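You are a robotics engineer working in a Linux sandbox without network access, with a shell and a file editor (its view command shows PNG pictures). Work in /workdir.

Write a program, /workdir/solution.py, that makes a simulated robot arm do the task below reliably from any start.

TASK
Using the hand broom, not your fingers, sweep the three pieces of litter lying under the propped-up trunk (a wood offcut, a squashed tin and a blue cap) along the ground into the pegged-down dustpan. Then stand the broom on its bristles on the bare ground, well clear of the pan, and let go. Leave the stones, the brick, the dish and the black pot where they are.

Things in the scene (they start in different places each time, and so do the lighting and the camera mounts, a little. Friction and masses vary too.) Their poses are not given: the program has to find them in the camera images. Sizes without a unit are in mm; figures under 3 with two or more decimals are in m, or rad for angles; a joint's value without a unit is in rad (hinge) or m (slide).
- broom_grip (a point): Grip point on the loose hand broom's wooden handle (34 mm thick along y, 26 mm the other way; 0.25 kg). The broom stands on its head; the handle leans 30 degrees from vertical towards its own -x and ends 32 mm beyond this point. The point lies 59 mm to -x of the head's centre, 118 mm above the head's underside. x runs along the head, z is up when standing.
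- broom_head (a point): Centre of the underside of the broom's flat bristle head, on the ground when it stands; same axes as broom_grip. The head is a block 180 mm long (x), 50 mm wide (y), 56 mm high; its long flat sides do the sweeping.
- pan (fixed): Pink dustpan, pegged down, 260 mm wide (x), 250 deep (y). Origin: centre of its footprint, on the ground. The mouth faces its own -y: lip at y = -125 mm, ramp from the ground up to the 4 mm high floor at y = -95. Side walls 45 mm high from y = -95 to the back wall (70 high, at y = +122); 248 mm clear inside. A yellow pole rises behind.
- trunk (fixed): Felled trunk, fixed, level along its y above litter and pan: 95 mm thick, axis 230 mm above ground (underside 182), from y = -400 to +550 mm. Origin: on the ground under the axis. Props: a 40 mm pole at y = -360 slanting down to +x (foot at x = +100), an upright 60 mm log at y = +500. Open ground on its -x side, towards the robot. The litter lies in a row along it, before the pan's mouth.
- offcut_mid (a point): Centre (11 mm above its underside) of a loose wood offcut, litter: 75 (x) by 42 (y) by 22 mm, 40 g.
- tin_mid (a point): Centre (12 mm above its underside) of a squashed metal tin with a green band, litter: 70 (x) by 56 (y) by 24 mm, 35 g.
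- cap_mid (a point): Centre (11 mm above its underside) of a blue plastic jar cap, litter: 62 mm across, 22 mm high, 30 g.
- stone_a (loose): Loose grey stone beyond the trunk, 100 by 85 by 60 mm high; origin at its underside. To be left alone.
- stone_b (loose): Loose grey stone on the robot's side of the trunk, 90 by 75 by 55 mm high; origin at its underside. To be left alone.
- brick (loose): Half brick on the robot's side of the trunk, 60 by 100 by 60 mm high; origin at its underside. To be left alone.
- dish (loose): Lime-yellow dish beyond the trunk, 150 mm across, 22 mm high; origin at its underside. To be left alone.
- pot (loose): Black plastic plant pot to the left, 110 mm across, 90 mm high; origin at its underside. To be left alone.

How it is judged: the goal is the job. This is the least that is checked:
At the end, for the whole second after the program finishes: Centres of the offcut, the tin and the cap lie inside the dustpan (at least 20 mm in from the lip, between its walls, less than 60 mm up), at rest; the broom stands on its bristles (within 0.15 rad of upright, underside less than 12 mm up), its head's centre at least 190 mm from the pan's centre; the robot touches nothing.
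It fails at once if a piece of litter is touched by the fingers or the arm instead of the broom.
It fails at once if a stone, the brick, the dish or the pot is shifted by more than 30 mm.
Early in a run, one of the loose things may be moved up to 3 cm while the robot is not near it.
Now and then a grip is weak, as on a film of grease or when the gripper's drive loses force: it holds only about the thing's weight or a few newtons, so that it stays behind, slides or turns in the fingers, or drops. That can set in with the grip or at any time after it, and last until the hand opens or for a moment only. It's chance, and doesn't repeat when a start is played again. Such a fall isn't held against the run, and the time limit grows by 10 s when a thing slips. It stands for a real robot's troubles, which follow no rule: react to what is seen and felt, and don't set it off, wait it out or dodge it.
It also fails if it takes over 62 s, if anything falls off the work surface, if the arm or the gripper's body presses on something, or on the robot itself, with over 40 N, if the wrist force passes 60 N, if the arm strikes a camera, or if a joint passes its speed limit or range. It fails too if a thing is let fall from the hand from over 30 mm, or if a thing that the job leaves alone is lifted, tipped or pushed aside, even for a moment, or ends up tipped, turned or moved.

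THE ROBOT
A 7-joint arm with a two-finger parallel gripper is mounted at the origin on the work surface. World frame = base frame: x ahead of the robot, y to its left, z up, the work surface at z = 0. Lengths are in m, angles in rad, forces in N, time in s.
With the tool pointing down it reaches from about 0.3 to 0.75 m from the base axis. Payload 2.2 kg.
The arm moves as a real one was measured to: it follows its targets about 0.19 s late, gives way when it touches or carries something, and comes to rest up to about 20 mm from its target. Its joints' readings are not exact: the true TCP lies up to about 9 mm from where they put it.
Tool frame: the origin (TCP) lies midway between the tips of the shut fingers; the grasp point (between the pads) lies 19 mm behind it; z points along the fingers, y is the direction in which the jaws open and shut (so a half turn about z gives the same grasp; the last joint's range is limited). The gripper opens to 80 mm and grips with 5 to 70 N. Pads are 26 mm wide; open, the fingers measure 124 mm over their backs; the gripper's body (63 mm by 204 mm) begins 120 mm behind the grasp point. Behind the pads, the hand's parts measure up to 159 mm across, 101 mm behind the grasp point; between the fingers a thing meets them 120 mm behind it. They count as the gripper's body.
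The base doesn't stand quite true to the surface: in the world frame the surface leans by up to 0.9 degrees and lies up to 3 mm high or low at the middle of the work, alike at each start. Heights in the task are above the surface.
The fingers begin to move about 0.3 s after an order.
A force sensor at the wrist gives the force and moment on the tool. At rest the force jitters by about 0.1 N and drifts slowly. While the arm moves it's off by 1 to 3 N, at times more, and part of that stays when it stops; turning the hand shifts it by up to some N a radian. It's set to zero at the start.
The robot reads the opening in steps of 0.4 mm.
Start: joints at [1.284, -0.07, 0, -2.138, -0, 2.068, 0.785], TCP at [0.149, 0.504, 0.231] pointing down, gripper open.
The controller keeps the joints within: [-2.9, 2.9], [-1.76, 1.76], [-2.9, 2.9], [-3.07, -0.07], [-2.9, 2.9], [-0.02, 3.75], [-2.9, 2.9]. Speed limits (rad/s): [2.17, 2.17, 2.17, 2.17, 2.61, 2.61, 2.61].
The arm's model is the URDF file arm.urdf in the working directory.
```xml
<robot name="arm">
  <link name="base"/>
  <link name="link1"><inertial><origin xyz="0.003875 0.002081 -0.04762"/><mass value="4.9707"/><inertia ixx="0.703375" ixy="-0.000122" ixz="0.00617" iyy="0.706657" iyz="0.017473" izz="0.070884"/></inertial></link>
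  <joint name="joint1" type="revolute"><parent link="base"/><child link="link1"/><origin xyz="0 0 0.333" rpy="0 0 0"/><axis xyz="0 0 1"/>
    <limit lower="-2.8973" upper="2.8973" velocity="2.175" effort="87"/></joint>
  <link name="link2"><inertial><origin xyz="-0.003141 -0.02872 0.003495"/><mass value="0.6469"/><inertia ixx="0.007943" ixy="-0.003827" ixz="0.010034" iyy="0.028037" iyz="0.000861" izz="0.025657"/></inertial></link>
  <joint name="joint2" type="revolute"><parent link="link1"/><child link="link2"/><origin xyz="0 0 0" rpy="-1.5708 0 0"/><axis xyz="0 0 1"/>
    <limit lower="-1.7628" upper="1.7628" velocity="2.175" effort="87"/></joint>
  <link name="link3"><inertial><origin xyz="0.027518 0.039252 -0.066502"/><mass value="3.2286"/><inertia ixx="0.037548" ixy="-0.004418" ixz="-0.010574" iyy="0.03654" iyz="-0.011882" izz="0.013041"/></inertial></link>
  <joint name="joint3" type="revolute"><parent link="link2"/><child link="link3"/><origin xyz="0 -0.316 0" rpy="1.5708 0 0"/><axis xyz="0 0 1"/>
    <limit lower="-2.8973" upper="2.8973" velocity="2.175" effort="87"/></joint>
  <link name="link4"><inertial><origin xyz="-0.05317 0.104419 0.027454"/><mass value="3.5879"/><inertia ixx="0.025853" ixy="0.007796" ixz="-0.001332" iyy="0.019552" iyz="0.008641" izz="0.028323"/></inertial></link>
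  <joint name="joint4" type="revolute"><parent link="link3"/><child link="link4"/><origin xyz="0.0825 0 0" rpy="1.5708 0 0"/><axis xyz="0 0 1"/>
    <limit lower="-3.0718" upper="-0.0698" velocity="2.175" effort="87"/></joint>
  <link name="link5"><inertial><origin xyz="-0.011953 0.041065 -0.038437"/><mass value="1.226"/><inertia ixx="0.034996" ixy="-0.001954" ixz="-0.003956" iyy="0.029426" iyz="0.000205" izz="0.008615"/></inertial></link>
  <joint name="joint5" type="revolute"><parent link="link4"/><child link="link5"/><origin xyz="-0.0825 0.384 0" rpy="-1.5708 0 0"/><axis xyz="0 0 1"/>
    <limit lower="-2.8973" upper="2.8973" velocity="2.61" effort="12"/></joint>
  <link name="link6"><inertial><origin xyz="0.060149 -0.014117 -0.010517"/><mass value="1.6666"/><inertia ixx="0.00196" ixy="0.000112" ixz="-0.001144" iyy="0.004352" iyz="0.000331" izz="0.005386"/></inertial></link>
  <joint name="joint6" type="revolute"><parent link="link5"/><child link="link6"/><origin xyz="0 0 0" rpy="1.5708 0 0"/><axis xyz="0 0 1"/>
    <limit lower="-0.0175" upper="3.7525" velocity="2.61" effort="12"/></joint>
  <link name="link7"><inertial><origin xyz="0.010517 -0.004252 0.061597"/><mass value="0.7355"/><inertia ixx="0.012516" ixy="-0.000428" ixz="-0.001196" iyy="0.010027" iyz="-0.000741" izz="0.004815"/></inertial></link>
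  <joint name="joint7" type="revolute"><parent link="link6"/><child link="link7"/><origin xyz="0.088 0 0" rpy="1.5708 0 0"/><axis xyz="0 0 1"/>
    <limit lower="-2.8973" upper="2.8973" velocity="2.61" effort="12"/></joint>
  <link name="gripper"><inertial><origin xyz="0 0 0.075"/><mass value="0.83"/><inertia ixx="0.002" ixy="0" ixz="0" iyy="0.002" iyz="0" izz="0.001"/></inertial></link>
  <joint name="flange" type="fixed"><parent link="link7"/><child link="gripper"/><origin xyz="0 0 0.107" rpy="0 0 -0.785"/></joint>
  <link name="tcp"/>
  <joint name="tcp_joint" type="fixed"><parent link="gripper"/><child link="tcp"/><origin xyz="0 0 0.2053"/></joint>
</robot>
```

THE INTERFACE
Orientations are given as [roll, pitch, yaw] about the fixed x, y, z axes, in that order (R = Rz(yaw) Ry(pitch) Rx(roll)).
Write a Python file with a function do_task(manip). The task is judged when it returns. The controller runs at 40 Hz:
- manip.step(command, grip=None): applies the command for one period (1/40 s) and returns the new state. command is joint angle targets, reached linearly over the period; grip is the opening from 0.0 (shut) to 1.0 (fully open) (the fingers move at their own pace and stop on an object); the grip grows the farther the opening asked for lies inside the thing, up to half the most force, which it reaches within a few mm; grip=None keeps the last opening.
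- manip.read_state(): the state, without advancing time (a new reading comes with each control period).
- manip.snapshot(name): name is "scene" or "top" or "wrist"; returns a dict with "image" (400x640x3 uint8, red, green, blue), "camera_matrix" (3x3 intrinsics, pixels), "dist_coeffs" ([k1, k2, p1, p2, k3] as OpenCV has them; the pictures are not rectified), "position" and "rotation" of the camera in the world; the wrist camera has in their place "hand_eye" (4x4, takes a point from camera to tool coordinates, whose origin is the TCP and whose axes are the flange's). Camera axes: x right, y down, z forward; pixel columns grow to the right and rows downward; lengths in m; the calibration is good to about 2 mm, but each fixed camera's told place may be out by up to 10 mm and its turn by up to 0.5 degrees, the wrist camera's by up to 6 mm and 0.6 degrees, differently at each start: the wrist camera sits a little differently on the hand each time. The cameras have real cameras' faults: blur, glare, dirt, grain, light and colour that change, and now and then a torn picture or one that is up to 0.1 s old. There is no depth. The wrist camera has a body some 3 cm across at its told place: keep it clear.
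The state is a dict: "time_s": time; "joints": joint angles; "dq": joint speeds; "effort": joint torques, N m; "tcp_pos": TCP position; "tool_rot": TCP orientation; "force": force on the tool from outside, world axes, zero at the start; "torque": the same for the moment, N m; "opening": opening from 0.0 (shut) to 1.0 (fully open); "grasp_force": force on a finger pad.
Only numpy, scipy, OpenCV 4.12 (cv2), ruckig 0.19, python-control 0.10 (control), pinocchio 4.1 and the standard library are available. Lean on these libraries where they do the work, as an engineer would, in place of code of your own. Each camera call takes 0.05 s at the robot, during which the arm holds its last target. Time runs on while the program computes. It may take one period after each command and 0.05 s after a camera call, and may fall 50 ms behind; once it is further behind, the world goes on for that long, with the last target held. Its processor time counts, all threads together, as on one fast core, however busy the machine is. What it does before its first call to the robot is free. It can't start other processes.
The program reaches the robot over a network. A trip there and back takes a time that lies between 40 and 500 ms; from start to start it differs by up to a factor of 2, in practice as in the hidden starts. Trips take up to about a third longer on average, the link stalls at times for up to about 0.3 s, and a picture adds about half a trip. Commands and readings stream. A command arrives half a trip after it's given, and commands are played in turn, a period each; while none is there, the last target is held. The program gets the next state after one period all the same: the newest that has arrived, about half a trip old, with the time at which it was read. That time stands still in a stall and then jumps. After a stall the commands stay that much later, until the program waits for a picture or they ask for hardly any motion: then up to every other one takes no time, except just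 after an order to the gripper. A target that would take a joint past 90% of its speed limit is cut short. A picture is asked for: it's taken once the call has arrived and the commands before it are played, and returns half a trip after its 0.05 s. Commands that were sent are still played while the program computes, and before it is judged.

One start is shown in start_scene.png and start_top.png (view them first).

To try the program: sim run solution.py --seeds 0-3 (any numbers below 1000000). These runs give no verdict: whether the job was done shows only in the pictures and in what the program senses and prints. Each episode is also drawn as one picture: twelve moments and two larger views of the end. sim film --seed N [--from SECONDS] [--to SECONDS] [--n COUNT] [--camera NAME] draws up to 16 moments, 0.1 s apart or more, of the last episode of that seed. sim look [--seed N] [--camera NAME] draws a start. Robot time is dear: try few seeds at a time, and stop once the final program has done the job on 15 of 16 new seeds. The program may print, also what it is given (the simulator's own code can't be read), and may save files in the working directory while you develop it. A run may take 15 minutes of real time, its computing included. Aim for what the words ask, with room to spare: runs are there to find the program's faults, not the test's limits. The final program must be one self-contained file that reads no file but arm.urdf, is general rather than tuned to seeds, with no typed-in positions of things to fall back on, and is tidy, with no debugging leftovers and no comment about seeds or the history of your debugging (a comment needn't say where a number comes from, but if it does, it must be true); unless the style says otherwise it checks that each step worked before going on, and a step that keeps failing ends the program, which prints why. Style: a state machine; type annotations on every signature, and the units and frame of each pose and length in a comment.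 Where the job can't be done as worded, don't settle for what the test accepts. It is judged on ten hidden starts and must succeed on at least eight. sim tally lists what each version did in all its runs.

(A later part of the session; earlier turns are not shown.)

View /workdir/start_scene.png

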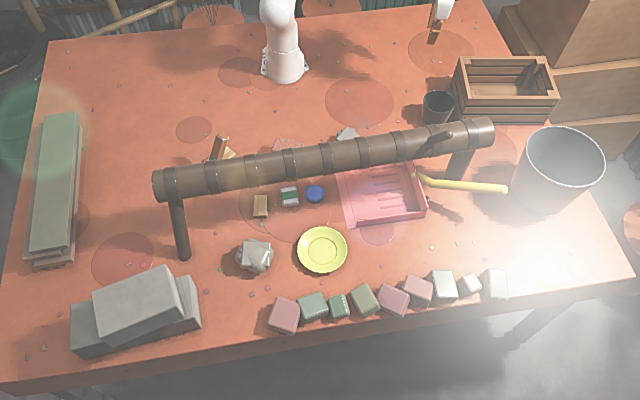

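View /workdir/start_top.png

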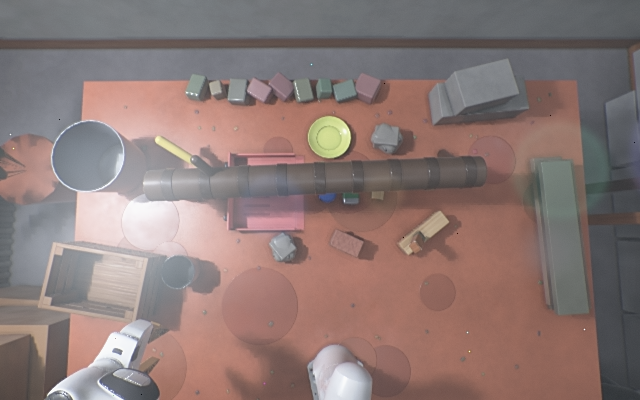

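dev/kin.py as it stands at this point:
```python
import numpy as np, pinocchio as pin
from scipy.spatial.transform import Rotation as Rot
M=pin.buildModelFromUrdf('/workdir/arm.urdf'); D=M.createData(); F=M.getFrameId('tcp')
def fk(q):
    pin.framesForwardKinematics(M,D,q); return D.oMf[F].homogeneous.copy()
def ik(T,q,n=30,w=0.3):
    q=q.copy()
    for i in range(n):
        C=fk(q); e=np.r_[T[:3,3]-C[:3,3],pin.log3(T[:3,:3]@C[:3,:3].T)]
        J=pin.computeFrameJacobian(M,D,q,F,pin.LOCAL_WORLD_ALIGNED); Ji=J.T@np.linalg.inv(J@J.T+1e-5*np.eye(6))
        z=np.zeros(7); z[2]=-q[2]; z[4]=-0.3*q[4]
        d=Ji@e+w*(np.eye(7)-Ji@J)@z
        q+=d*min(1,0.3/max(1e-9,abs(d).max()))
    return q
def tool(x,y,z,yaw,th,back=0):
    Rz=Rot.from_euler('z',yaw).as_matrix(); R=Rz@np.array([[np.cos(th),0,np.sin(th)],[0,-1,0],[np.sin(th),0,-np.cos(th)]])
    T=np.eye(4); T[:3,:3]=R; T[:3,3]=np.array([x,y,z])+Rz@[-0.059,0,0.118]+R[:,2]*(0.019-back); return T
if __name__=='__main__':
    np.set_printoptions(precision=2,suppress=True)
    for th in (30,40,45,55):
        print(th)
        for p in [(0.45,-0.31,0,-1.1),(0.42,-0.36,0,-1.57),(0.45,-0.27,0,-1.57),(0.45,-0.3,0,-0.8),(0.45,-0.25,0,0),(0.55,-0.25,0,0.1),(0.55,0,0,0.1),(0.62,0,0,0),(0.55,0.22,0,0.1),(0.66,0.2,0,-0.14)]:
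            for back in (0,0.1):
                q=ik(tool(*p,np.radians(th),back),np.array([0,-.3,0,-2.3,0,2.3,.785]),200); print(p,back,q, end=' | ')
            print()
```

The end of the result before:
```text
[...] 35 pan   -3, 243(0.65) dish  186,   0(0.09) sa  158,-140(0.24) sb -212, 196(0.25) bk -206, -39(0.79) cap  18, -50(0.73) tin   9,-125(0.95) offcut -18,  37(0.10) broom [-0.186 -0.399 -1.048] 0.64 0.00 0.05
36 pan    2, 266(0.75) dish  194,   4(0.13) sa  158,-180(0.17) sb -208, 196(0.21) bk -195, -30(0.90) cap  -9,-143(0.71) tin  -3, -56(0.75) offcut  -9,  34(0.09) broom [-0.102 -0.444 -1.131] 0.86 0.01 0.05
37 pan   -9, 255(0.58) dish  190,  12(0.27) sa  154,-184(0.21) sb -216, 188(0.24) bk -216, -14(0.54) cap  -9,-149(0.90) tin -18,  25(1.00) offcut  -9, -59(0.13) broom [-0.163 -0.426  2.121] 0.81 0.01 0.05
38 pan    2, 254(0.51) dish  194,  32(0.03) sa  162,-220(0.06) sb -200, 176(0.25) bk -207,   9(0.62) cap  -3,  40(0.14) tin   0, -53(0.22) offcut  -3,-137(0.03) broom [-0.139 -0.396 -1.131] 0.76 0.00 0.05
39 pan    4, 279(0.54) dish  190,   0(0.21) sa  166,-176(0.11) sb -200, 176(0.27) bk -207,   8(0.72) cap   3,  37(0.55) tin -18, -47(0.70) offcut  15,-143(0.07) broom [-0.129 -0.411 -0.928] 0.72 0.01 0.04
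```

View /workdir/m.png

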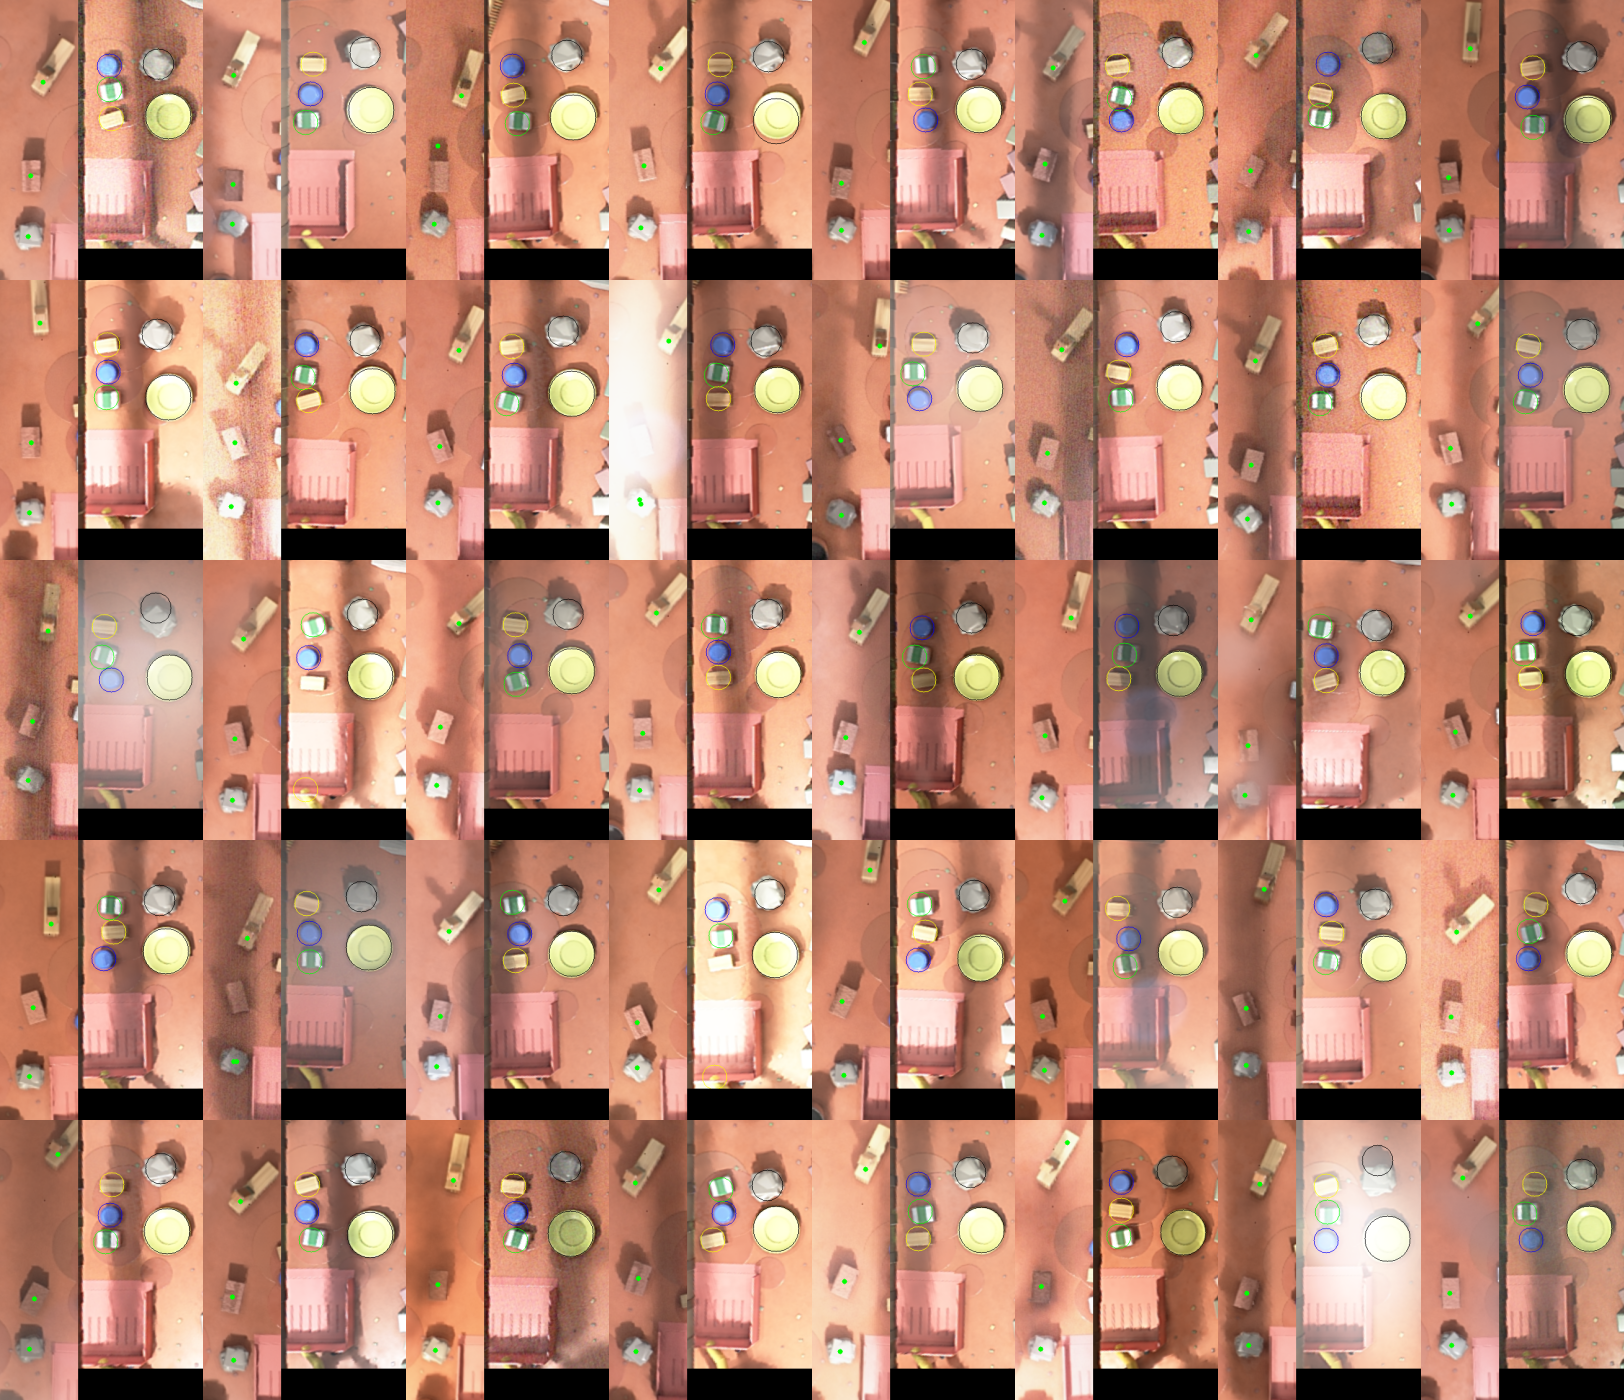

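```bash
cd /workdir/dev; cat > p3_arm.py <<'E'

# ---------------------------------------------------------------- the arm

PERIOD = 0.025
# The arm's servo, fitted to its joint torques: springs and dampers at the joints and at the flange.
JOINT_SPRING = np.diag([40.0, 30.0, 50.0, 25.0, 35.0, 25.0, 10.0])      # N m/rad
JOINT_DAMPER = np.diag([4.0, 6.0, 5.0, 5.0, 3.0, 2.0, 1.0])             # N m s/rad
FLANGE_SPRING = np.diag([400.0] * 3 + [15.0] * 3)                       # N/m, N m/rad
FLANGE_DAMPER = np.diag([37.0] * 3 + [2.0] * 3)                         # N s/m, N m s/rad
JOINT_FRICTION = np.array([0.8, 0.95, 0.7, 1.0, 0.9, 0.55, 0.35])       # N m
HAND_EXTRA_WEIGHT = 4.2                     # N at the flange that the servo leaves uncompensated
BROOM_WEIGHT = 2.45                         # N
KNOCK_FORCE = 18.0                          # N at the wrist that stops any move


class Kinematics:
    """Forward and inverse kinematics of the tool, from the URDF model."""

    def __init__(self) -> None:
        urdf = Path("arm.urdf")
        self.model = pin.buildModelFromUrdf(str(urdf if urdf.exists() else Path(__file__).with_name("arm.urdf")))
        self.data = self.model.createData()
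        self.tcp, self.flange = self.model.getFrameId("tcp"), self.model.getFrameId("gripper")
        self.low, self.high = self.model.lowerPositionLimit.copy(), self.model.upperPositionLimit.copy()

    def tool(self, joints: Array) -> Array:
        """Transform from tool to world."""
        pin.framesForwardKinematics(self.model, self.data, joints)
        return self.data.oMf[self.tcp].homogeneous.copy()

    def jacobian(self, joints: Array, frame: int) -> Array:
        """A frame's 6x7 Jacobian, in world axes."""
        return pin.computeFrameJacobian(self.model, self.data, joints, frame, pin.LOCAL_WORLD_ALIGNED)

    def margin(self, joints: Array) -> float:
        """Least distance of the joints from their limits, rad."""
        return float(np.minimum(joints - self.low, self.high - joints).min())

    def solve(self, tool: Array, joints: Array, rounds: int) -> Array:
        """Joints near `joints` for a tool transform (to world), with the elbow up and off the limits."""
        for _ in range(rounds):
            jacobian = self.jacobian(joints, self.tcp)
            inverse = jacobian.T @ np.linalg.inv(jacobian @ jacobian.T + 1e-5 * np.eye(6))
            wish = 3 * (np.clip(joints, self.low + 0.3, self.high - 0.3) - joints)
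            wish[2] -= joints[2]
            change = inverse @ pose_error(tool, self.tool(joints)) + 0.02 * (wish - inverse @ jacobian @ wish)
            joints = joints + change / max(1.0, abs(change).max() / 0.3)
        return joints

    def solve_afresh(self, tool: Array) -> Array:
        """Joints for a tool transform (to world), starting from a hand-down posture that faces it."""
        bearing = np.arctan2(tool[1, 3], tool[0, 3])
        return self.solve(tool, np.array([bearing, -0.3, 0, -2.2, 0, 1.9, np.pi / 4]), 30)


def pose_error(goal: Array, actual: Array) -> Array:
    """Shift (m) and turn (rotation vector, rad) from one transform to another, in world axes."""
    return np.r_[goal[:3, 3] - actual[:3, 3], pin.log3(goal[:3, :3] @ actual[:3, :3].T)]


def straight(start: Array, goals: Sequence[Array], step: float = 0.005) -> list[Array]:
    """Transforms along straight lines from `start` through `goals`, about `step` m apart."""
    frames = []
    for a, b in itertools.pairwise([start, *goals]):
        change = pose_error(b, a)
        count = int(max(np.linalg.norm(change[:3]), 0.2 * np.linalg.norm(change[3:])) / step) + 1
        for share in np.arange(1, count + 1) / count:
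            frames.append(pin.SE3(pin.exp3(share * change[3:]) @ a[:3, :3], a[:3, 3] + share * change[:3]).homogeneous)
    return frames


class Arm:
    """Moves the tool along lines, making up for the servo's lag, friction and sag."""

    def __init__(self, manip: Any) -> None:
        self.kin = Kinematics()
        self.manip = manip
        self.state: dict[str, Any] = manip.read_state()
        self.target = np.array(self.state["joints"], float)                 # rad, where the joints should be
        self.trail: deque[Array] = deque([self.target] * 2, maxlen=28)      # the latest targets
        self.forces: deque[Array] = deque([np.zeros(3)], maxlen=6)          # the latest readings, N, world
        self.trim = np.zeros(7)                                             # rad, integral of the error
        self.load = 0.0                                                     # N, weight in the hand
        self.opening = 1.0                                                  # share of fully open, as ordered

    @property
    def time(self) -> float:
        """Time of the latest reading, s."""
        return float(self.state["time_s"])

    @property
    def tool(self) -> Array:
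        """The measured transform from tool to world."""
        return self.kin.tool(np.asarray(self.state["joints"], float))

    @property
    def aim(self) -> Array:
        """The transform from tool to world that the arm is asked to hold."""
        return self.kin.tool(self.target)

    @property
    def force(self) -> Array:
        """The smoothed force on the tool, N, world."""
        return np.mean(self.forces, axis=0)

    def _off_trail(self) -> Array:
        """Joint error (rad) from the nearest of the latest targets, which leaves the link's delay out."""
        trail = np.array(self.trail)
        legs, errors = np.diff(trail, axis=0), trail[:-1] - self.state["joints"]
        shares = np.clip(-(errors * legs).sum(axis=1) / ((legs ** 2).sum(axis=1) + 1e-12), 0, 1)
        errors = errors + shares[:, None] * legs
        return errors[(errors ** 2).sum(axis=1).argmin()]

    def _step(self, joints: Array, speeds: Array, accelerations: Array, trimming: bool) -> None:
        """Command one period: the target (rad), offset by what the servo's springs must supply."""
        kin = self.kin
        flange = kin.jacobian(joints, kin.flange)
        torque = ((JOINT_DAMPER + flange.T @ FLANGE_DAMPER @ flange) @ speeds
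                  + pin.crba(kin.model, kin.data, joints) @ accelerations
                  + JOINT_FRICTION * np.tanh(speeds / 0.012)
                  + HAND_EXTRA_WEIGHT * flange[2] + self.load * kin.jacobian(joints, kin.tcp)[2])
        offset = np.linalg.solve(JOINT_SPRING + flange.T @ FLANGE_SPRING @ flange, torque)
        if trimming:
            self.trim = np.clip(self.trim + 1.5 * PERIOD * np.clip(self._off_trail(), -0.015, 0.015), -0.04, 0.04)
        self.target = joints
        self.trail.append(joints)
        self.state = self.manip.step(np.clip(joints + offset + self.trim, kin.low + 0.02, kin.high - 0.02),
                                     self.opening)
        self.forces.append(np.asarray(self.state["force"], float))

    def hold(self, seconds: float, trimming: bool = False) -> None:
        """Keep the present target for this long."""
        for _ in range(round(seconds / PERIOD)):
            self._step(self.target, np.zeros(7), np.zeros(7), trimming)

    def settle(self, trimming: bool = True) -> None:
        """Wait until the arm has come to rest."""
        self.hold(0.15, trimming)
        for _ in range(24):
            if abs(self.state["dq"]).max() < 0.02 and abs(self.target - self.state["joints"]).max() < 0.04:
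                return
            self.hold(0.05, trimming)

    def yield_here(self) -> None:
        """Take the measured joints for the target, so that the arm stops pressing."""
        self.target = np.array(self.state["joints"], float)
        self.trail.extend([self.target] * self.trail.maxlen)

    def follow(self, path: Array, speed: float, until: Callable[[], bool] | None = None,
               trimming: bool = True) -> bool:
        """Follow a joint path (n, 7) with the TCP at up to `speed` m/s. True if `until` cut it short."""
        if min(self.kin.margin(joints) for joints in path) < 0.03:
            raise StepFailed("the move would take a joint to its limit")
        places = np.array([self.kin.tool(joints)[:3, 3] for joints in path])
        durations = np.maximum(np.linalg.norm(np.diff(places, axis=0), axis=1) / speed,
                               abs(np.diff(path, axis=0)).max(axis=1) / min(1.3, 7 * speed))
        times = np.r_[0, np.cumsum(durations + 1e-6)]
        ramp = int(np.clip(5 + 45 * speed, 5, 19)) | 1        # periods over which the speed builds up
        ticks = np.arange(-(ramp // 2 + 3), times[-1] / PERIOD + ramp // 2 + 4) * PERIOD
        targets = np.column_stack([np.interp(ticks, times, column) for column in path.T])
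        for width in (ramp, 7):
            targets = uniform_filter1d(targets, width, axis=0, mode="nearest")
        speeds = np.gradient(targets, PERIOD, axis=0)
        for sample in zip(targets, speeds, np.gradient(speeds, PERIOD, axis=0)):
            self._step(*sample, trimming)
            if np.linalg.norm(self.force) > KNOCK_FORCE:
                self.yield_here()
                self.hold(0.4)
                raise StepFailed("the hand ran into something")
            if until is not None and until():
                return True
        return False

    def move(self, goals: Sequence[Array], speed: float, until: Callable[[], bool] | None = None,
             trimming: bool = True) -> bool:
        """Move the tool in lines through `goals` (tool to world); otherwise as `follow`."""
        path = [self.target]
        for frame in straight(self.aim, goals):
            path.append(self.kin.solve(frame, path[-1], 2))
        if np.linalg.norm(pose_error(goals[-1], self.kin.tool(path[-1]))) > 0.005:
            raise StepFailed("the goal is out of reach")
        return self.follow(np.array(path), speed, until, trimming)

    def view(self, camera: str, count: int = 3) -> View:
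        """A picture merged from `count` shots; the arm should be at rest."""
        shots = [self.manip.snapshot(camera) for _ in range(count)]
        self.state = self.manip.read_state()
        return View(shots, self.tool if camera == "wrist" else None)

E
sed -i 's/^from scipy.spatial.transform/from scipy.ndimage import uniform_filter1d\nfrom scipy.spatial.transform/' p1_head.py
cat > p4_plan.py <<'E'

# ---------------------------------------------------------------- grips and room to move

GRASP_DEPTH = 0.019                         # the pads' centre lies this far behind the TCP


def grip_transform(back: Array, jaws: Array, along: float) -> Array:
    """Tool to broom frame, for a hand that lies towards `back` and shuts along `jaws` (unit vectors,
    broom frame) on the handle, `along` m beyond the grip point."""
    frame = np.eye(4)
    frame[:3, :3] = np.column_stack([np.cross(jaws, -back), jaws, -back])
    frame[:3, 3] = handle_point(along, 0.0, 0.0) - GRASP_DEPTH * back
    return frame


def side_grip(side: float) -> Array:
    """Tool to broom frame, for a hand that leans to the broom's +y (`side` 1) or -y (-1)."""
    lean = np.radians(24.0)
    back = np.cos(lean) * HANDLE_AXIS + [0.0, side * np.sin(lean), 0.0]
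    return grip_transform(back, side * np.cross([0.0, 1.0, 0.0], HANDLE_AXIS), 0.003)


# Leaning 25 degrees keeps the hand off the trunk and the wrist off its singularity while sweeping.
SWEEP_GRIP = grip_transform(np.array([-np.sin(0.436), 0.0, np.cos(0.436)]), np.array([0.0, -1.0, 0.0]), 0.003)


def backed_off(tool: Array, distance: float) -> Array:
    """A tool transform drawn back along the fingers by `distance` m."""
    return tool @ transform((0, 0, 0), -distance)


def box_points(half_x: float, half_y: float, z_range: Sequence[float]) -> Array:
    """Points that fill a box about the z axis, m."""
    return grid(np.linspace(-half_x, half_x, 3), np.linspace(-half_y, half_y, 7), np.linspace(*z_range, 4))


# The open hand, m, tool frame: fingertips, fingers, their carriers, body, wrist and camera.
HAND_POINTS = np.concatenate([
    box_points(0.013, 0.050, (-0.04, 0.0)), box_points(0.013, 0.062, (-0.12, -0.04)),
    box_points(0.020, 0.080, (-0.139, -0.12)), box_points(0.032, 0.102, (-0.205, -0.139)),
    box_points(0.050, 0.050, (-0.32, -0.205)), box_points(0.02, 0.02, (-0.205, -0.165)) + [0.074, -0.011, 0.0]])


def trunk_gap(tools: Sequence[Array], trunk: Array) -> float:
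    """Least gap (m) between the trunk (flat pose, world) and the hand at these transforms (to world)."""
    to_trunk = np.linalg.inv(transform(trunk, TRUNK_HEIGHT))
    points = np.concatenate([apply(to_trunk @ tool, HAND_POINTS) for tool in tools])
    radial = np.hypot(points[:, 0], points[:, 2]) - TRUNK_RADIUS
    axial = TRUNK_ENDS[0] - points[:, 1]
    return float(np.where(axial > 0, np.hypot(np.maximum(radial, 0), axial), radial).min())

E
cat > t_kin.py <<'E'
import os,time; os.chdir('/workdir')
exec(''.join(open(f'/workdir/dev/{p}.py').read() for p in ('p1_head','p2_vision','p3_arm','p4_plan')))
np.set_printoptions(precision=2,suppress=True,linewidth=200)
if __name__=='__main__':
  k=Kinematics(); rng=np.random.default_rng(0)
  for i in range(30):
    tr=np.array([rng.uniform(.585,.635),rng.uniform(-.035,.12),rng.uniform(-.14,.1)]); br=np.array([rng.uniform(.43,.49),rng.uniform(-.38,-.25),rng.uniform(-1.6,-.8)])
    out=[]
    for g in (SWEEP_GRIP,side_grip(-1)):
        T=transform(br)@g; tools=[backed_off(T,d) for d in (0,.04,.08,.12,.16)]
        qs=[k.solve_afresh(t) for t in tools[::2]]
        out.append(f'gap {trunk_gap(tools,tr)*1000:4.0f} m {min(k.margin(q) for q in qs):.2f} {qs[0]}')
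    T=transform(compose(tr,(-.12,-.29,-.2)))@SWEEP_GRIP
    print(relative(tr,br),*out,'porch',[round(k.margin(k.solve_afresh(backed_off(T,d))),2) for d in (0,.08,.16)])
  print(trunk_gap([transform((x,0,0),.006)@SWEEP_GRIP for x in (0,)],np.zeros(3)),trunk_gap([transform((-.025,0,0),.006)@SWEEP_GRIP],np.zeros(3)))
E
python3 t_kin.py
```

```text
[-0.15 -0.3  -0.74] gap   93 m 0.14 [-0.95 -0.25  0.42 -2.87 -0.48  3.05  1.6 ] gap  122 m -0.03 [-0.21 -0.21 -0.26 -2.77  1.87  2.98  0.8 ] porch [0.23, 0.17, 0.19]
[-0.13 -0.35 -1.59] gap  -26 m 0.23 [-0.54  0.1   0.28 -2.35 -0.72  2.42  2.67] gap   87 m -0.31 [-1.96 -0.41  1.89 -2.68  0.84  3.3   3.03] porch [0.25, 0.18, 0.2]
[-0.2  -0.23 -1.2 ] gap   83 m 0.30 [-0.87 -0.18  0.46 -2.73 -0.72  2.81  2.2 ] gap  157 m -0.12 [ 0.82 -0.24 -1.16 -2.98  0.55  3.62  2.42] porch [0.57, 0.48, 0.47]
[-0.12 -0.34 -0.95] gap   37 m 0.26 [-0.95 -0.18  0.44 -2.75 -0.72  2.9   2.04] gap   91 m -0.07 [-0.25 -0.11 -0.17 -2.62  2.37  3.1   0.54] porch [0.14, 0.09, 0.12]
[-0.16 -0.3  -1.18] gap   48 m 0.42 [-0.76 -0.04  0.3  -2.58 -0.82  2.81  2.16] gap  124 m 0.04 [-0.22  0.02 -0.14 -2.48  2.38  3.13  0.58] porch [0.51, 0.42, 0.42]
[-0.11 -0.35 -1.24] gap   -7 m 0.50 [-0.71  0.01  0.3  -2.49 -0.8   2.64  2.4 ] gap   78 m 0.05 [ 0.15  0.05 -0.5  -2.81  0.41  3.52  2.83] porch [0.23, 0.17, 0.19]
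[-0.19 -0.39 -1.43] gap   56 m 0.46 [-0.79 -0.05  0.36 -2.57 -0.78  2.68  2.38] gap  151 m -0.01 [ 0.27 -0.   -0.63 -2.88  0.4   3.55  2.8 ] porch [0.32, 0.24, 0.25]
[-0.11 -0.37 -1.06] gap   20 m 0.47 [-0.79  0.03  0.22 -2.52 -0.81  2.84  2.06] gap   86 m 0.13 [-0.4   0.06 -0.07 -2.46  2.06  3.08  0.84] porch [0.32, 0.24, 0.26]
[-0.16 -0.35 -1.6 ] gap    8 m 0.27 [-0.67 -0.03  0.38 -2.52 -0.71  2.5   2.63] gap  121 m -0.24 [-0.95  0.16  0.95 -2.69  1.33  3.74  2.32] porch [0.22, 0.16, 0.19]
[-0.11 -0.34 -1.53] gap  -31 m 0.38 [-0.66  0.13  0.23 -2.33 -0.76  2.51  2.52] gap   77 m -0.09 [-0.67  0.21  0.46 -2.52  1.26  3.6   2.2 ] porch [0.38, 0.29, 0.3]
[-0.1  -0.35 -0.94] gap   19 m 0.38 [-0.87 -0.03  0.27 -2.6  -0.8   2.89  2.  ] gap   75 m 0.09 [-0.38 -0.01 -0.11 -2.54  2.02  3.04  0.83] porch [0.24, 0.18, 0.2]
[-0.14 -0.42 -0.81] gap   74 m 0.18 [-0.98 -0.19  0.39 -2.83 -0.51  3.06  1.56] gap  111 m 0.04 [-0.33 -0.17 -0.21 -2.73  1.75  2.92  0.86] porch [0.09, 0.04, 0.09]
[-0.14 -0.42 -0.78] gap   83 m 0.22 [-0.93 -0.14  0.34 -2.78 -0.54  3.06  1.53] gap  117 m 0.11 [-0.38 -0.12 -0.17 -2.69  1.67  2.88  0.9 ] porch [0.16, 0.1, 0.14]
[-0.19 -0.34 -1.01] gap   97 m 0.30 [-0.92 -0.1   0.35 -2.69 -0.75  2.95  1.9 ] gap  153 m 0.05 [-0.32 -0.07 -0.15 -2.62  1.95  3.    0.83] porch [0.45, 0.36, 0.36]
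[-0.13 -0.44 -1.05] gap   40 m 0.45 [-0.79  0.04  0.16 -2.52 -0.77  2.9   1.9 ] gap  106 m 0.20 [-0.48  0.05 -0.05 -2.48  1.82  2.99  0.96] porch [0.28, 0.2, 0.23]
[-0.1  -0.38 -0.7 ] gap   49 m 0.25 [-0.85 -0.14  0.39 -2.74 -0.7   2.98  1.83] gap   77 m 0.03 [-0.19 -0.11 -0.18 -2.66  1.92  2.99  0.82] porch [0.1, 0.05, 0.09]
[-0.14 -0.42 -1.49] gap    4 m 0.45 [-0.68  0.05  0.27 -2.44 -0.79  2.59  2.45] gap  107 m 0.07 [-0.22  0.09 -0.04 -2.73  0.73  3.53  2.62] porch [0.23, 0.16, 0.19]
[-0.13 -0.44 -0.78] gap   70 m 0.28 [-0.92 -0.09  0.28 -2.71 -0.65  3.02  1.65] gap  108 m 0.14 [-0.43 -0.07 -0.14 -2.63  1.69  2.89  0.92] porch [0.15, 0.1, 0.13]
[-0.16 -0.36 -1.59] gap    5 m 0.28 [-0.72 -0.04  0.38 -2.52 -0.72  2.51  2.62] gap  117 m -0.22 [-0.87  0.12  0.82 -2.71  1.3   3.7   2.36] porch [0.19, 0.13, 0.17]
[-0.21 -0.3  -1.63] gap   56 m 0.29 [-0.71 -0.06  0.4  -2.55 -0.71  2.52  2.61] gap  169 m -0.21 [-0.74  0.08  0.72 -2.75  1.26  3.67  2.41] porch [0.47, 0.37, 0.38]
[-0.17 -0.36 -1.5 ] gap   30 m 0.51 [-0.75  0.04  0.27 -2.46 -0.8   2.63  2.39] gap  132 m 0.03 [ 0.1   0.08 -0.53 -2.78  0.34  3.51  2.87] porch [0.45, 0.36, 0.37]
[-0.15 -0.32 -1.05] gap   54 m 0.34 [-0.89 -0.12  0.4  -2.67 -0.78  2.83  2.16] gap  117 m -0.04 [-0.32 -0.05 -0.12 -2.53  2.58  3.14  0.38] porch [0.31, 0.23, 0.25]
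[-0.15 -0.34 -1.03] gap   56 m 0.31 [-0.86 -0.15  0.42 -2.71 -0.75  2.84  2.14] gap  117 m -0.07 [-0.3  -0.07 -0.08 -2.56  2.59  3.13  0.36] porch [0.25, 0.18, 0.2]
[-0.17 -0.29 -1.48] gap   25 m 0.32 [-0.64  0.    0.35 -2.49 -0.74  2.52  2.58] gap  126 m -0.15 [-0.57  0.11  0.54 -2.69  1.21  3.64  2.37] porch [0.42, 0.32, 0.33]
[-0.07 -0.44 -0.81] gap    6 m 0.36 [-0.84 -0.04  0.24 -2.62 -0.76  2.95  1.85] gap   58 m 0.13 [-0.39 -0.02 -0.1  -2.57  1.83  2.96  0.91] porch [0.04, 0.0, 0.05]
[-0.07 -0.38 -0.92] gap   -5 m 0.39 [-0.86 -0.02  0.25 -2.59 -0.8   2.9   1.96] gap   51 m 0.11 [-0.4   0.   -0.1  -2.54  1.95  3.02  0.87] porch [0.13, 0.08, 0.12]
[-0.22 -0.3  -1.32] gap   94 m 0.38 [-0.91 -0.09  0.37 -2.64 -0.79  2.79  2.22] gap  177 m -0.04 [-0.46 -0.02 -0.06 -2.48  2.8   3.16  0.18] porch [0.59, 0.5, 0.49]
[-0.18 -0.45 -0.96] gap   99 m 0.29 [-0.96 -0.08  0.28 -2.7  -0.67  3.02  1.67] gap  153 m 0.14 [-0.47 -0.07 -0.13 -2.63  1.7   2.89  0.92] porch [0.24, 0.18, 0.2]
[-0.12 -0.39 -1.4 ] gap  -14 m 0.44 [-0.65  0.11  0.23 -2.36 -0.78  2.56  2.45] gap   83 m 0.04 [-0.36  0.14  0.09 -2.63  0.9   3.51  2.48] porch [0.29, 0.22, 0.23]
[-0.15 -0.35 -1.02] gap   58 m 0.35 [-0.78 -0.09  0.36 -2.65 -0.79  2.85  2.11] gap  118 m -0.00 [-0.17 -0.04 -0.15 -2.54  2.34  3.11  0.59] porch [0.31, 0.23, 0.25]
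0.030452185021984518 0.04496162043047745
```

```bash
cd /workdir/dev; cat > t_kin2.py <<'E'
from t_kin import *
def sg(lean,flip=1):
    back=np.cos(lean)*HANDLE_AXIS+[0,-np.sin(lean),0]
    return grip_transform(back,-flip*np.cross([0,1.,0],HANDLE_AXIS),0.003)
k=Kinematics(); rng=np.random.default_rng(1)
def path(q,goals):
    p=[q]
    for f in straight(k.tool(q),goals,0.01): p.append(k.solve(f,p[-1],3))
    p=np.array(p); return p,np.linalg.norm(pose_error(goals[-1],k.tool(p[-1])))
n=0
while n<25:
    tr=np.array([rng.uniform(.585,.635),rng.uniform(-.035,.12),rng.uniform(-.14,.1)]); br=np.array([rng.uniform(.43,.49),rng.uniform(-.38,-.25),rng.uniform(-1.6,-.8)])
    gap=lambda b,g:trunk_gap([backed_off(transform(b)@g,d) for d in (0,.03,.06,.09,.12)],tr)
    g0=gap(br,SWEEP_GRIP)
    if g0>0.022: continue
    n+=1; rel=relative(tr,br)
    c=[(abs(d[0])+abs(d[1])+0.08*abs(d[2]),compose(tr,rel+d)) for d in grid(-np.arange(0,.13,.015),(0,-.03),(0,.2,.4,.6))]
    st=next(b for _,b in sorted(c,key=lambda x:x[0]) if gap(b,SWEEP_GRIP)>0.04)
    print(rel,f'{g0*1000:.0f}',relative(tr,st))
    for flip in (1,-1):
      for lean in np.radians([0,5,10,15,20,25,30]):
        g=sg(lean,flip)
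        if gap(br,g)<0.025: continue
        T=transform(br)@g; S=transform(st)@g; b=np.arctan2(T[1,3],T[0,3]); res=[]
        for q3 in (-.6,0,.6):
          for q5,q6 in ((-1,2.6),(1,2.6),(0,3.5)):
            q=k.solve(backed_off(T,.1),np.array([b-q3,-.3,q3,-2.6,q5,q6,(1 if flip>0 else -2.3)-q5]),25)
            p,e=path(q,[T,S,backed_off(S,.1)]); res.append((min(k.margin(x) for x in p),abs(np.diff(p,axis=0)).max(1).sum(),e,q))
        m=max(res,key=lambda r:min(r[0],.15)-.05*r[1]-10*r[2]); print(f'     flip {flip} lean {np.degrees(lean):.0f} gap {gap(br,g)*1000:.0f} margin {m[0]:.2f} travel {m[1]:.2f}',m[3]); break
E
python3 t_kin2.py
```

```text
[-0.08 -0.46 -1.16] -28 [-0.08 -0.46 -0.56]
     flip 1 lean 0 gap 29 margin 0.34 travel 1.65 [-1.73 -1.25  1.38 -2.51  1.13  2.24  2.56]
     flip -1 lean 10 gap 28 margin 0.36 travel 1.80 [-1.62 -1.03  1.32 -2.66  1.26  2.47 -0.79]
[-0.11 -0.46 -1.21] 2 [-0.11 -0.46 -0.81]
     flip 1 lean 0 gap 60 margin 0.35 travel 1.38 [-1.73 -1.22  1.36 -2.57  1.13  2.27  2.5 ]
     flip -1 lean 0 gap 26 margin 0.27 travel 1.21 [-0.19 -0.29 -0.22 -2.61 -0.83  2.51  0.72]
[-0.13 -0.24 -1.29] 8 [-0.14 -0.24 -1.09]
     flip 1 lean 0 gap 69 margin 0.24 travel 0.96 [-1.51 -1.34  1.34 -2.59  1.1   2.16  2.66]
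     flip -1 lean 0 gap 29 margin 0.27 travel 0.85 [ 0.   -0.33 -0.18 -2.63 -0.81  2.41  0.85]
[-0.13 -0.24 -1.39] -2 [-0.13 -0.24 -0.99]
     flip 1 lean 0 gap 65 margin 0.08 travel 1.21 [-1.59 -1.43  1.35 -2.5   1.09  2.03  2.82]
     flip -1 lean 5 gap 30 margin 0.20 travel 1.15 [-0.02 -0.34 -0.16 -2.64 -0.82  2.43  0.99]
[-0.13 -0.42 -1.27] 11 [-0.16 -0.42 -1.27]
     flip 1 lean 0 gap 71 margin 0.45 travel 0.65 [-1.77 -1.18  1.38 -2.52  1.15  2.3   2.45]
     flip -1 lean 0 gap 34 margin 0.47 travel 0.65 [-1.77 -1.19  1.38 -2.52  1.16  2.29 -0.7 ]
[-0.1  -0.36 -1.21] -12 [-0.13 -0.36 -1.01]
     flip 1 lean 0 gap 45 margin 0.26 travel 1.01 [-1.58 -1.31  1.35 -2.58  1.11  2.18  2.63]
     flip -1 lean 5 gap 28 margin 0.17 travel 1.10 [-0.12 -0.39 -0.19 -2.71 -0.86  2.55  0.81]
[-0.12 -0.35 -1.07] 21 [-0.12 -0.35 -0.87]
     flip 1 lean 0 gap 67 margin 0.29 travel 1.20 [-1.58 -1.14  1.29 -2.7   1.13  2.37  2.36]
     flip -1 lean 0 gap 50 margin 0.24 travel 1.04 [-0.23 -0.42 -0.22 -2.73 -0.86  2.58  0.59]
[-0.11 -0.41 -1.37] -17 [-0.13 -0.41 -0.97]
     flip 1 lean 0 gap 49 margin 0.10 travel 1.21 [-1.82 -1.39  1.38 -2.42  1.1   2.06  2.79]
     flip -1 lean 10 gap 31 margin 0.19 travel 1.44 [-0.21 -0.31 -0.2  -2.65 -0.89  2.59  0.96]
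[-0.11 -0.41 -1.41] -25 [-0.11 -0.41 -0.81]
     flip 1 lean 0 gap 42 margin 0.04 travel 1.49 [-1.75 -1.45  1.37 -2.39  1.1   1.99  2.86]
     flip -1 lean 15 gap 35 margin 0.25 travel 1.82 [-1.52 -1.16  1.35 -2.68  1.25  2.42 -0.46]
[-0.1  -0.31 -1.24] -12 [-0.13 -0.31 -1.04]
     flip 1 lean 0 gap 47 margin 0.05 travel 0.92 [-1.51 -1.46  1.34 -2.54  1.08  2.01  2.84]
     flip -1 lean 5 gap 27 margin 0.17 travel 0.95 [-0.   -0.39 -0.14 -2.68 -0.81  2.4   1.01]
[-0.1  -0.42 -1.27] -17 [-0.12 -0.42 -0.87]
     flip 1 lean 0 gap 44 margin 0.28 travel 1.28 [-1.87 -1.26  1.41 -2.42  1.11  2.22  2.61]
     flip -1 lean 10 gap 36 margin 0.37 travel 1.53 [-1.75 -1.    1.37 -2.58  1.21  2.49 -0.71]
[-0.09 -0.43 -1.08] -7 [-0.09 -0.43 -0.68]
     flip 1 lean 0 gap 42 margin 0.28 travel 1.47 [-1.61 -1.22  1.33 -2.63  1.12  2.29  2.49]
     flip -1 lean 5 gap 36 margin 0.26 travel 1.59 [-1.56 -1.13  1.28 -2.71  1.18  2.39 -0.75]
[-0.11 -0.43 -1.1 ] 8 [-0.12 -0.43 -0.9 ]
     flip 1 lean 0 gap 57 margin 0.29 travel 1.16 [-1.56 -1.17  1.31 -2.65  1.13  2.33  2.41]
     flip -1 lean 0 gap 36 margin 0.23 travel 1.01 [-0.14 -0.38 -0.22 -2.69 -0.85  2.56  0.64]
[-0.08 -0.4  -1.39] -46 [-0.11 -0.4  -0.79]
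     flip 1 lean 5 gap 28 margin 0.13 travel 1.67 [-1.75 -1.32  1.39 -2.48  1.14  2.18  2.77]
     flip -1 lean 20 gap 28 margin 0.23 travel 1.95 [-1.53 -0.93  1.32 -2.73  1.34  2.66 -0.66]
[-0.16 -0.34 -1.6 ] 5 [-0.17 -0.34 -1.4 ]
     flip 1 lean 0 gap 59 margin -0.16 travel 0.74 [-1.72 -1.57  1.35 -2.3   1.08  1.81  3.06]
     flip -1 lean 5 gap 26 margin 0.41 travel 0.70 [ 0.08 -0.18 -0.17 -2.46 -0.74  2.27  1.18]
[-0.08 -0.38 -1.27] -32 [-0.1  -0.38 -0.67]
     flip 1 lean 0 gap 27 margin 0.20 travel 1.66 [-1.75 -1.3   1.38 -2.48  1.09  2.17  2.7 ]
     flip -1 lean 15 gap 33 margin 0.27 travel 2.02 [-1.54 -0.94  1.28 -2.73  1.25  2.59 -0.71]
[-0.14 -0.28 -1.61] -14 [-0.16 -0.28 -1.21]
     flip 1 lean 0 gap 40 margin -0.07 travel 1.12 [-1.78 -1.52  1.36 -2.34  1.09  1.89  2.97]
     flip -1 lean 15 gap 36 margin 0.20 travel 1.45 [-1.52 -1.29  1.37 -2.65  1.23  2.31 -0.31]
[-0.11 -0.46 -1.43] -26 [-0.11 -0.46 -0.83]
     flip 1 lean 0 gap 41 margin 0.10 travel 1.51 [-1.9  -1.39  1.39 -2.38  1.1   2.07  2.79]
     flip -1 lean 15 gap 32 margin 0.32 travel 1.81 [-1.69 -1.06  1.36 -2.66  1.26  2.5  -0.58]
[-0.1  -0.37 -1.55] -45 [-0.15 -0.37 -1.15]
     flip 1 lean 5 gap 30 margin 0.01 travel 1.27 [-1.82 -1.42  1.39 -2.38  1.15  2.06  2.89]
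     flip -1 lean 25 gap 38 margin 0.15 travel 1.66 [-1.52 -0.9   1.37 -2.73  1.43  2.74 -0.63]
[-0.11 -0.27 -1.21] -5 [-0.11 -0.27 -0.81]
     flip 1 lean 0 gap 52 margin 0.13 travel 1.22 [-1.62 -1.37  1.37 -2.49  1.09  2.1   2.76]
     flip -1 lean 5 gap 35 margin 0.23 travel 1.18 [-0.04 -0.31 -0.19 -2.62 -0.83  2.48  0.93]
[-0.09 -0.36 -1.48] -45 [-0.12 -0.36 -0.88]
     flip 1 lean 5 gap 30 margin 0.04 travel 1.61 [-1.75 -1.39  1.39 -2.43  1.14  2.09  2.86]
     flip -1 lean 25 gap 37 margin 0.20 travel 1.90 [-1.44 -0.85  1.32 -2.76  1.43  2.78 -0.69]
[-0.15 -0.4  -1.41] 17 [-0.18 -0.4  -1.41]
     flip 1 lean 0 gap 84 margin 0.03 travel 0.61 [-1.71 -1.46  1.35 -2.48  1.09  1.99  2.86]
     flip -1 lean 0 gap 33 margin 0.25 travel 0.59 [-1.71 -1.46  1.35 -2.48  1.08  1.99 -0.27]
[-0.11 -0.49 -1.41] -18 [-0.13 -0.49 -1.01]
     flip 1 lean 0 gap 51 margin 0.15 travel 1.21 [-1.89 -1.35  1.4  -2.37  1.1   2.11  2.75]
     flip -1 lean 10 gap 28 margin 0.34 travel 1.42 [-1.76 -1.14  1.39 -2.56  1.21  2.38 -0.54]
[-0.12 -0.3  -1.09] 17 [-0.12 -0.3  -0.89]
     flip 1 lean 0 gap 65 margin 0.35 travel 1.04 [-1.55 -1.21  1.33 -2.62  1.12  2.29  2.48]
     flip -1 lean 0 gap 46 margin 0.30 travel 0.90 [-0.08 -0.35 -0.21 -2.66 -0.84  2.52  0.7 ]
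[-0.13 -0.24 -1.51] -13 [-0.14 -0.24 -1.11]
     flip 1 lean 0 gap 48 margin -0.16 travel 1.12 [-1.62 -1.58  1.33 -2.42  1.06  1.81  3.06]
     flip -1 lean 10 gap 26 margin 0.14 travel 1.37 [-1.42 -1.47  1.34 -2.64  1.13  2.06 -0.12]
```

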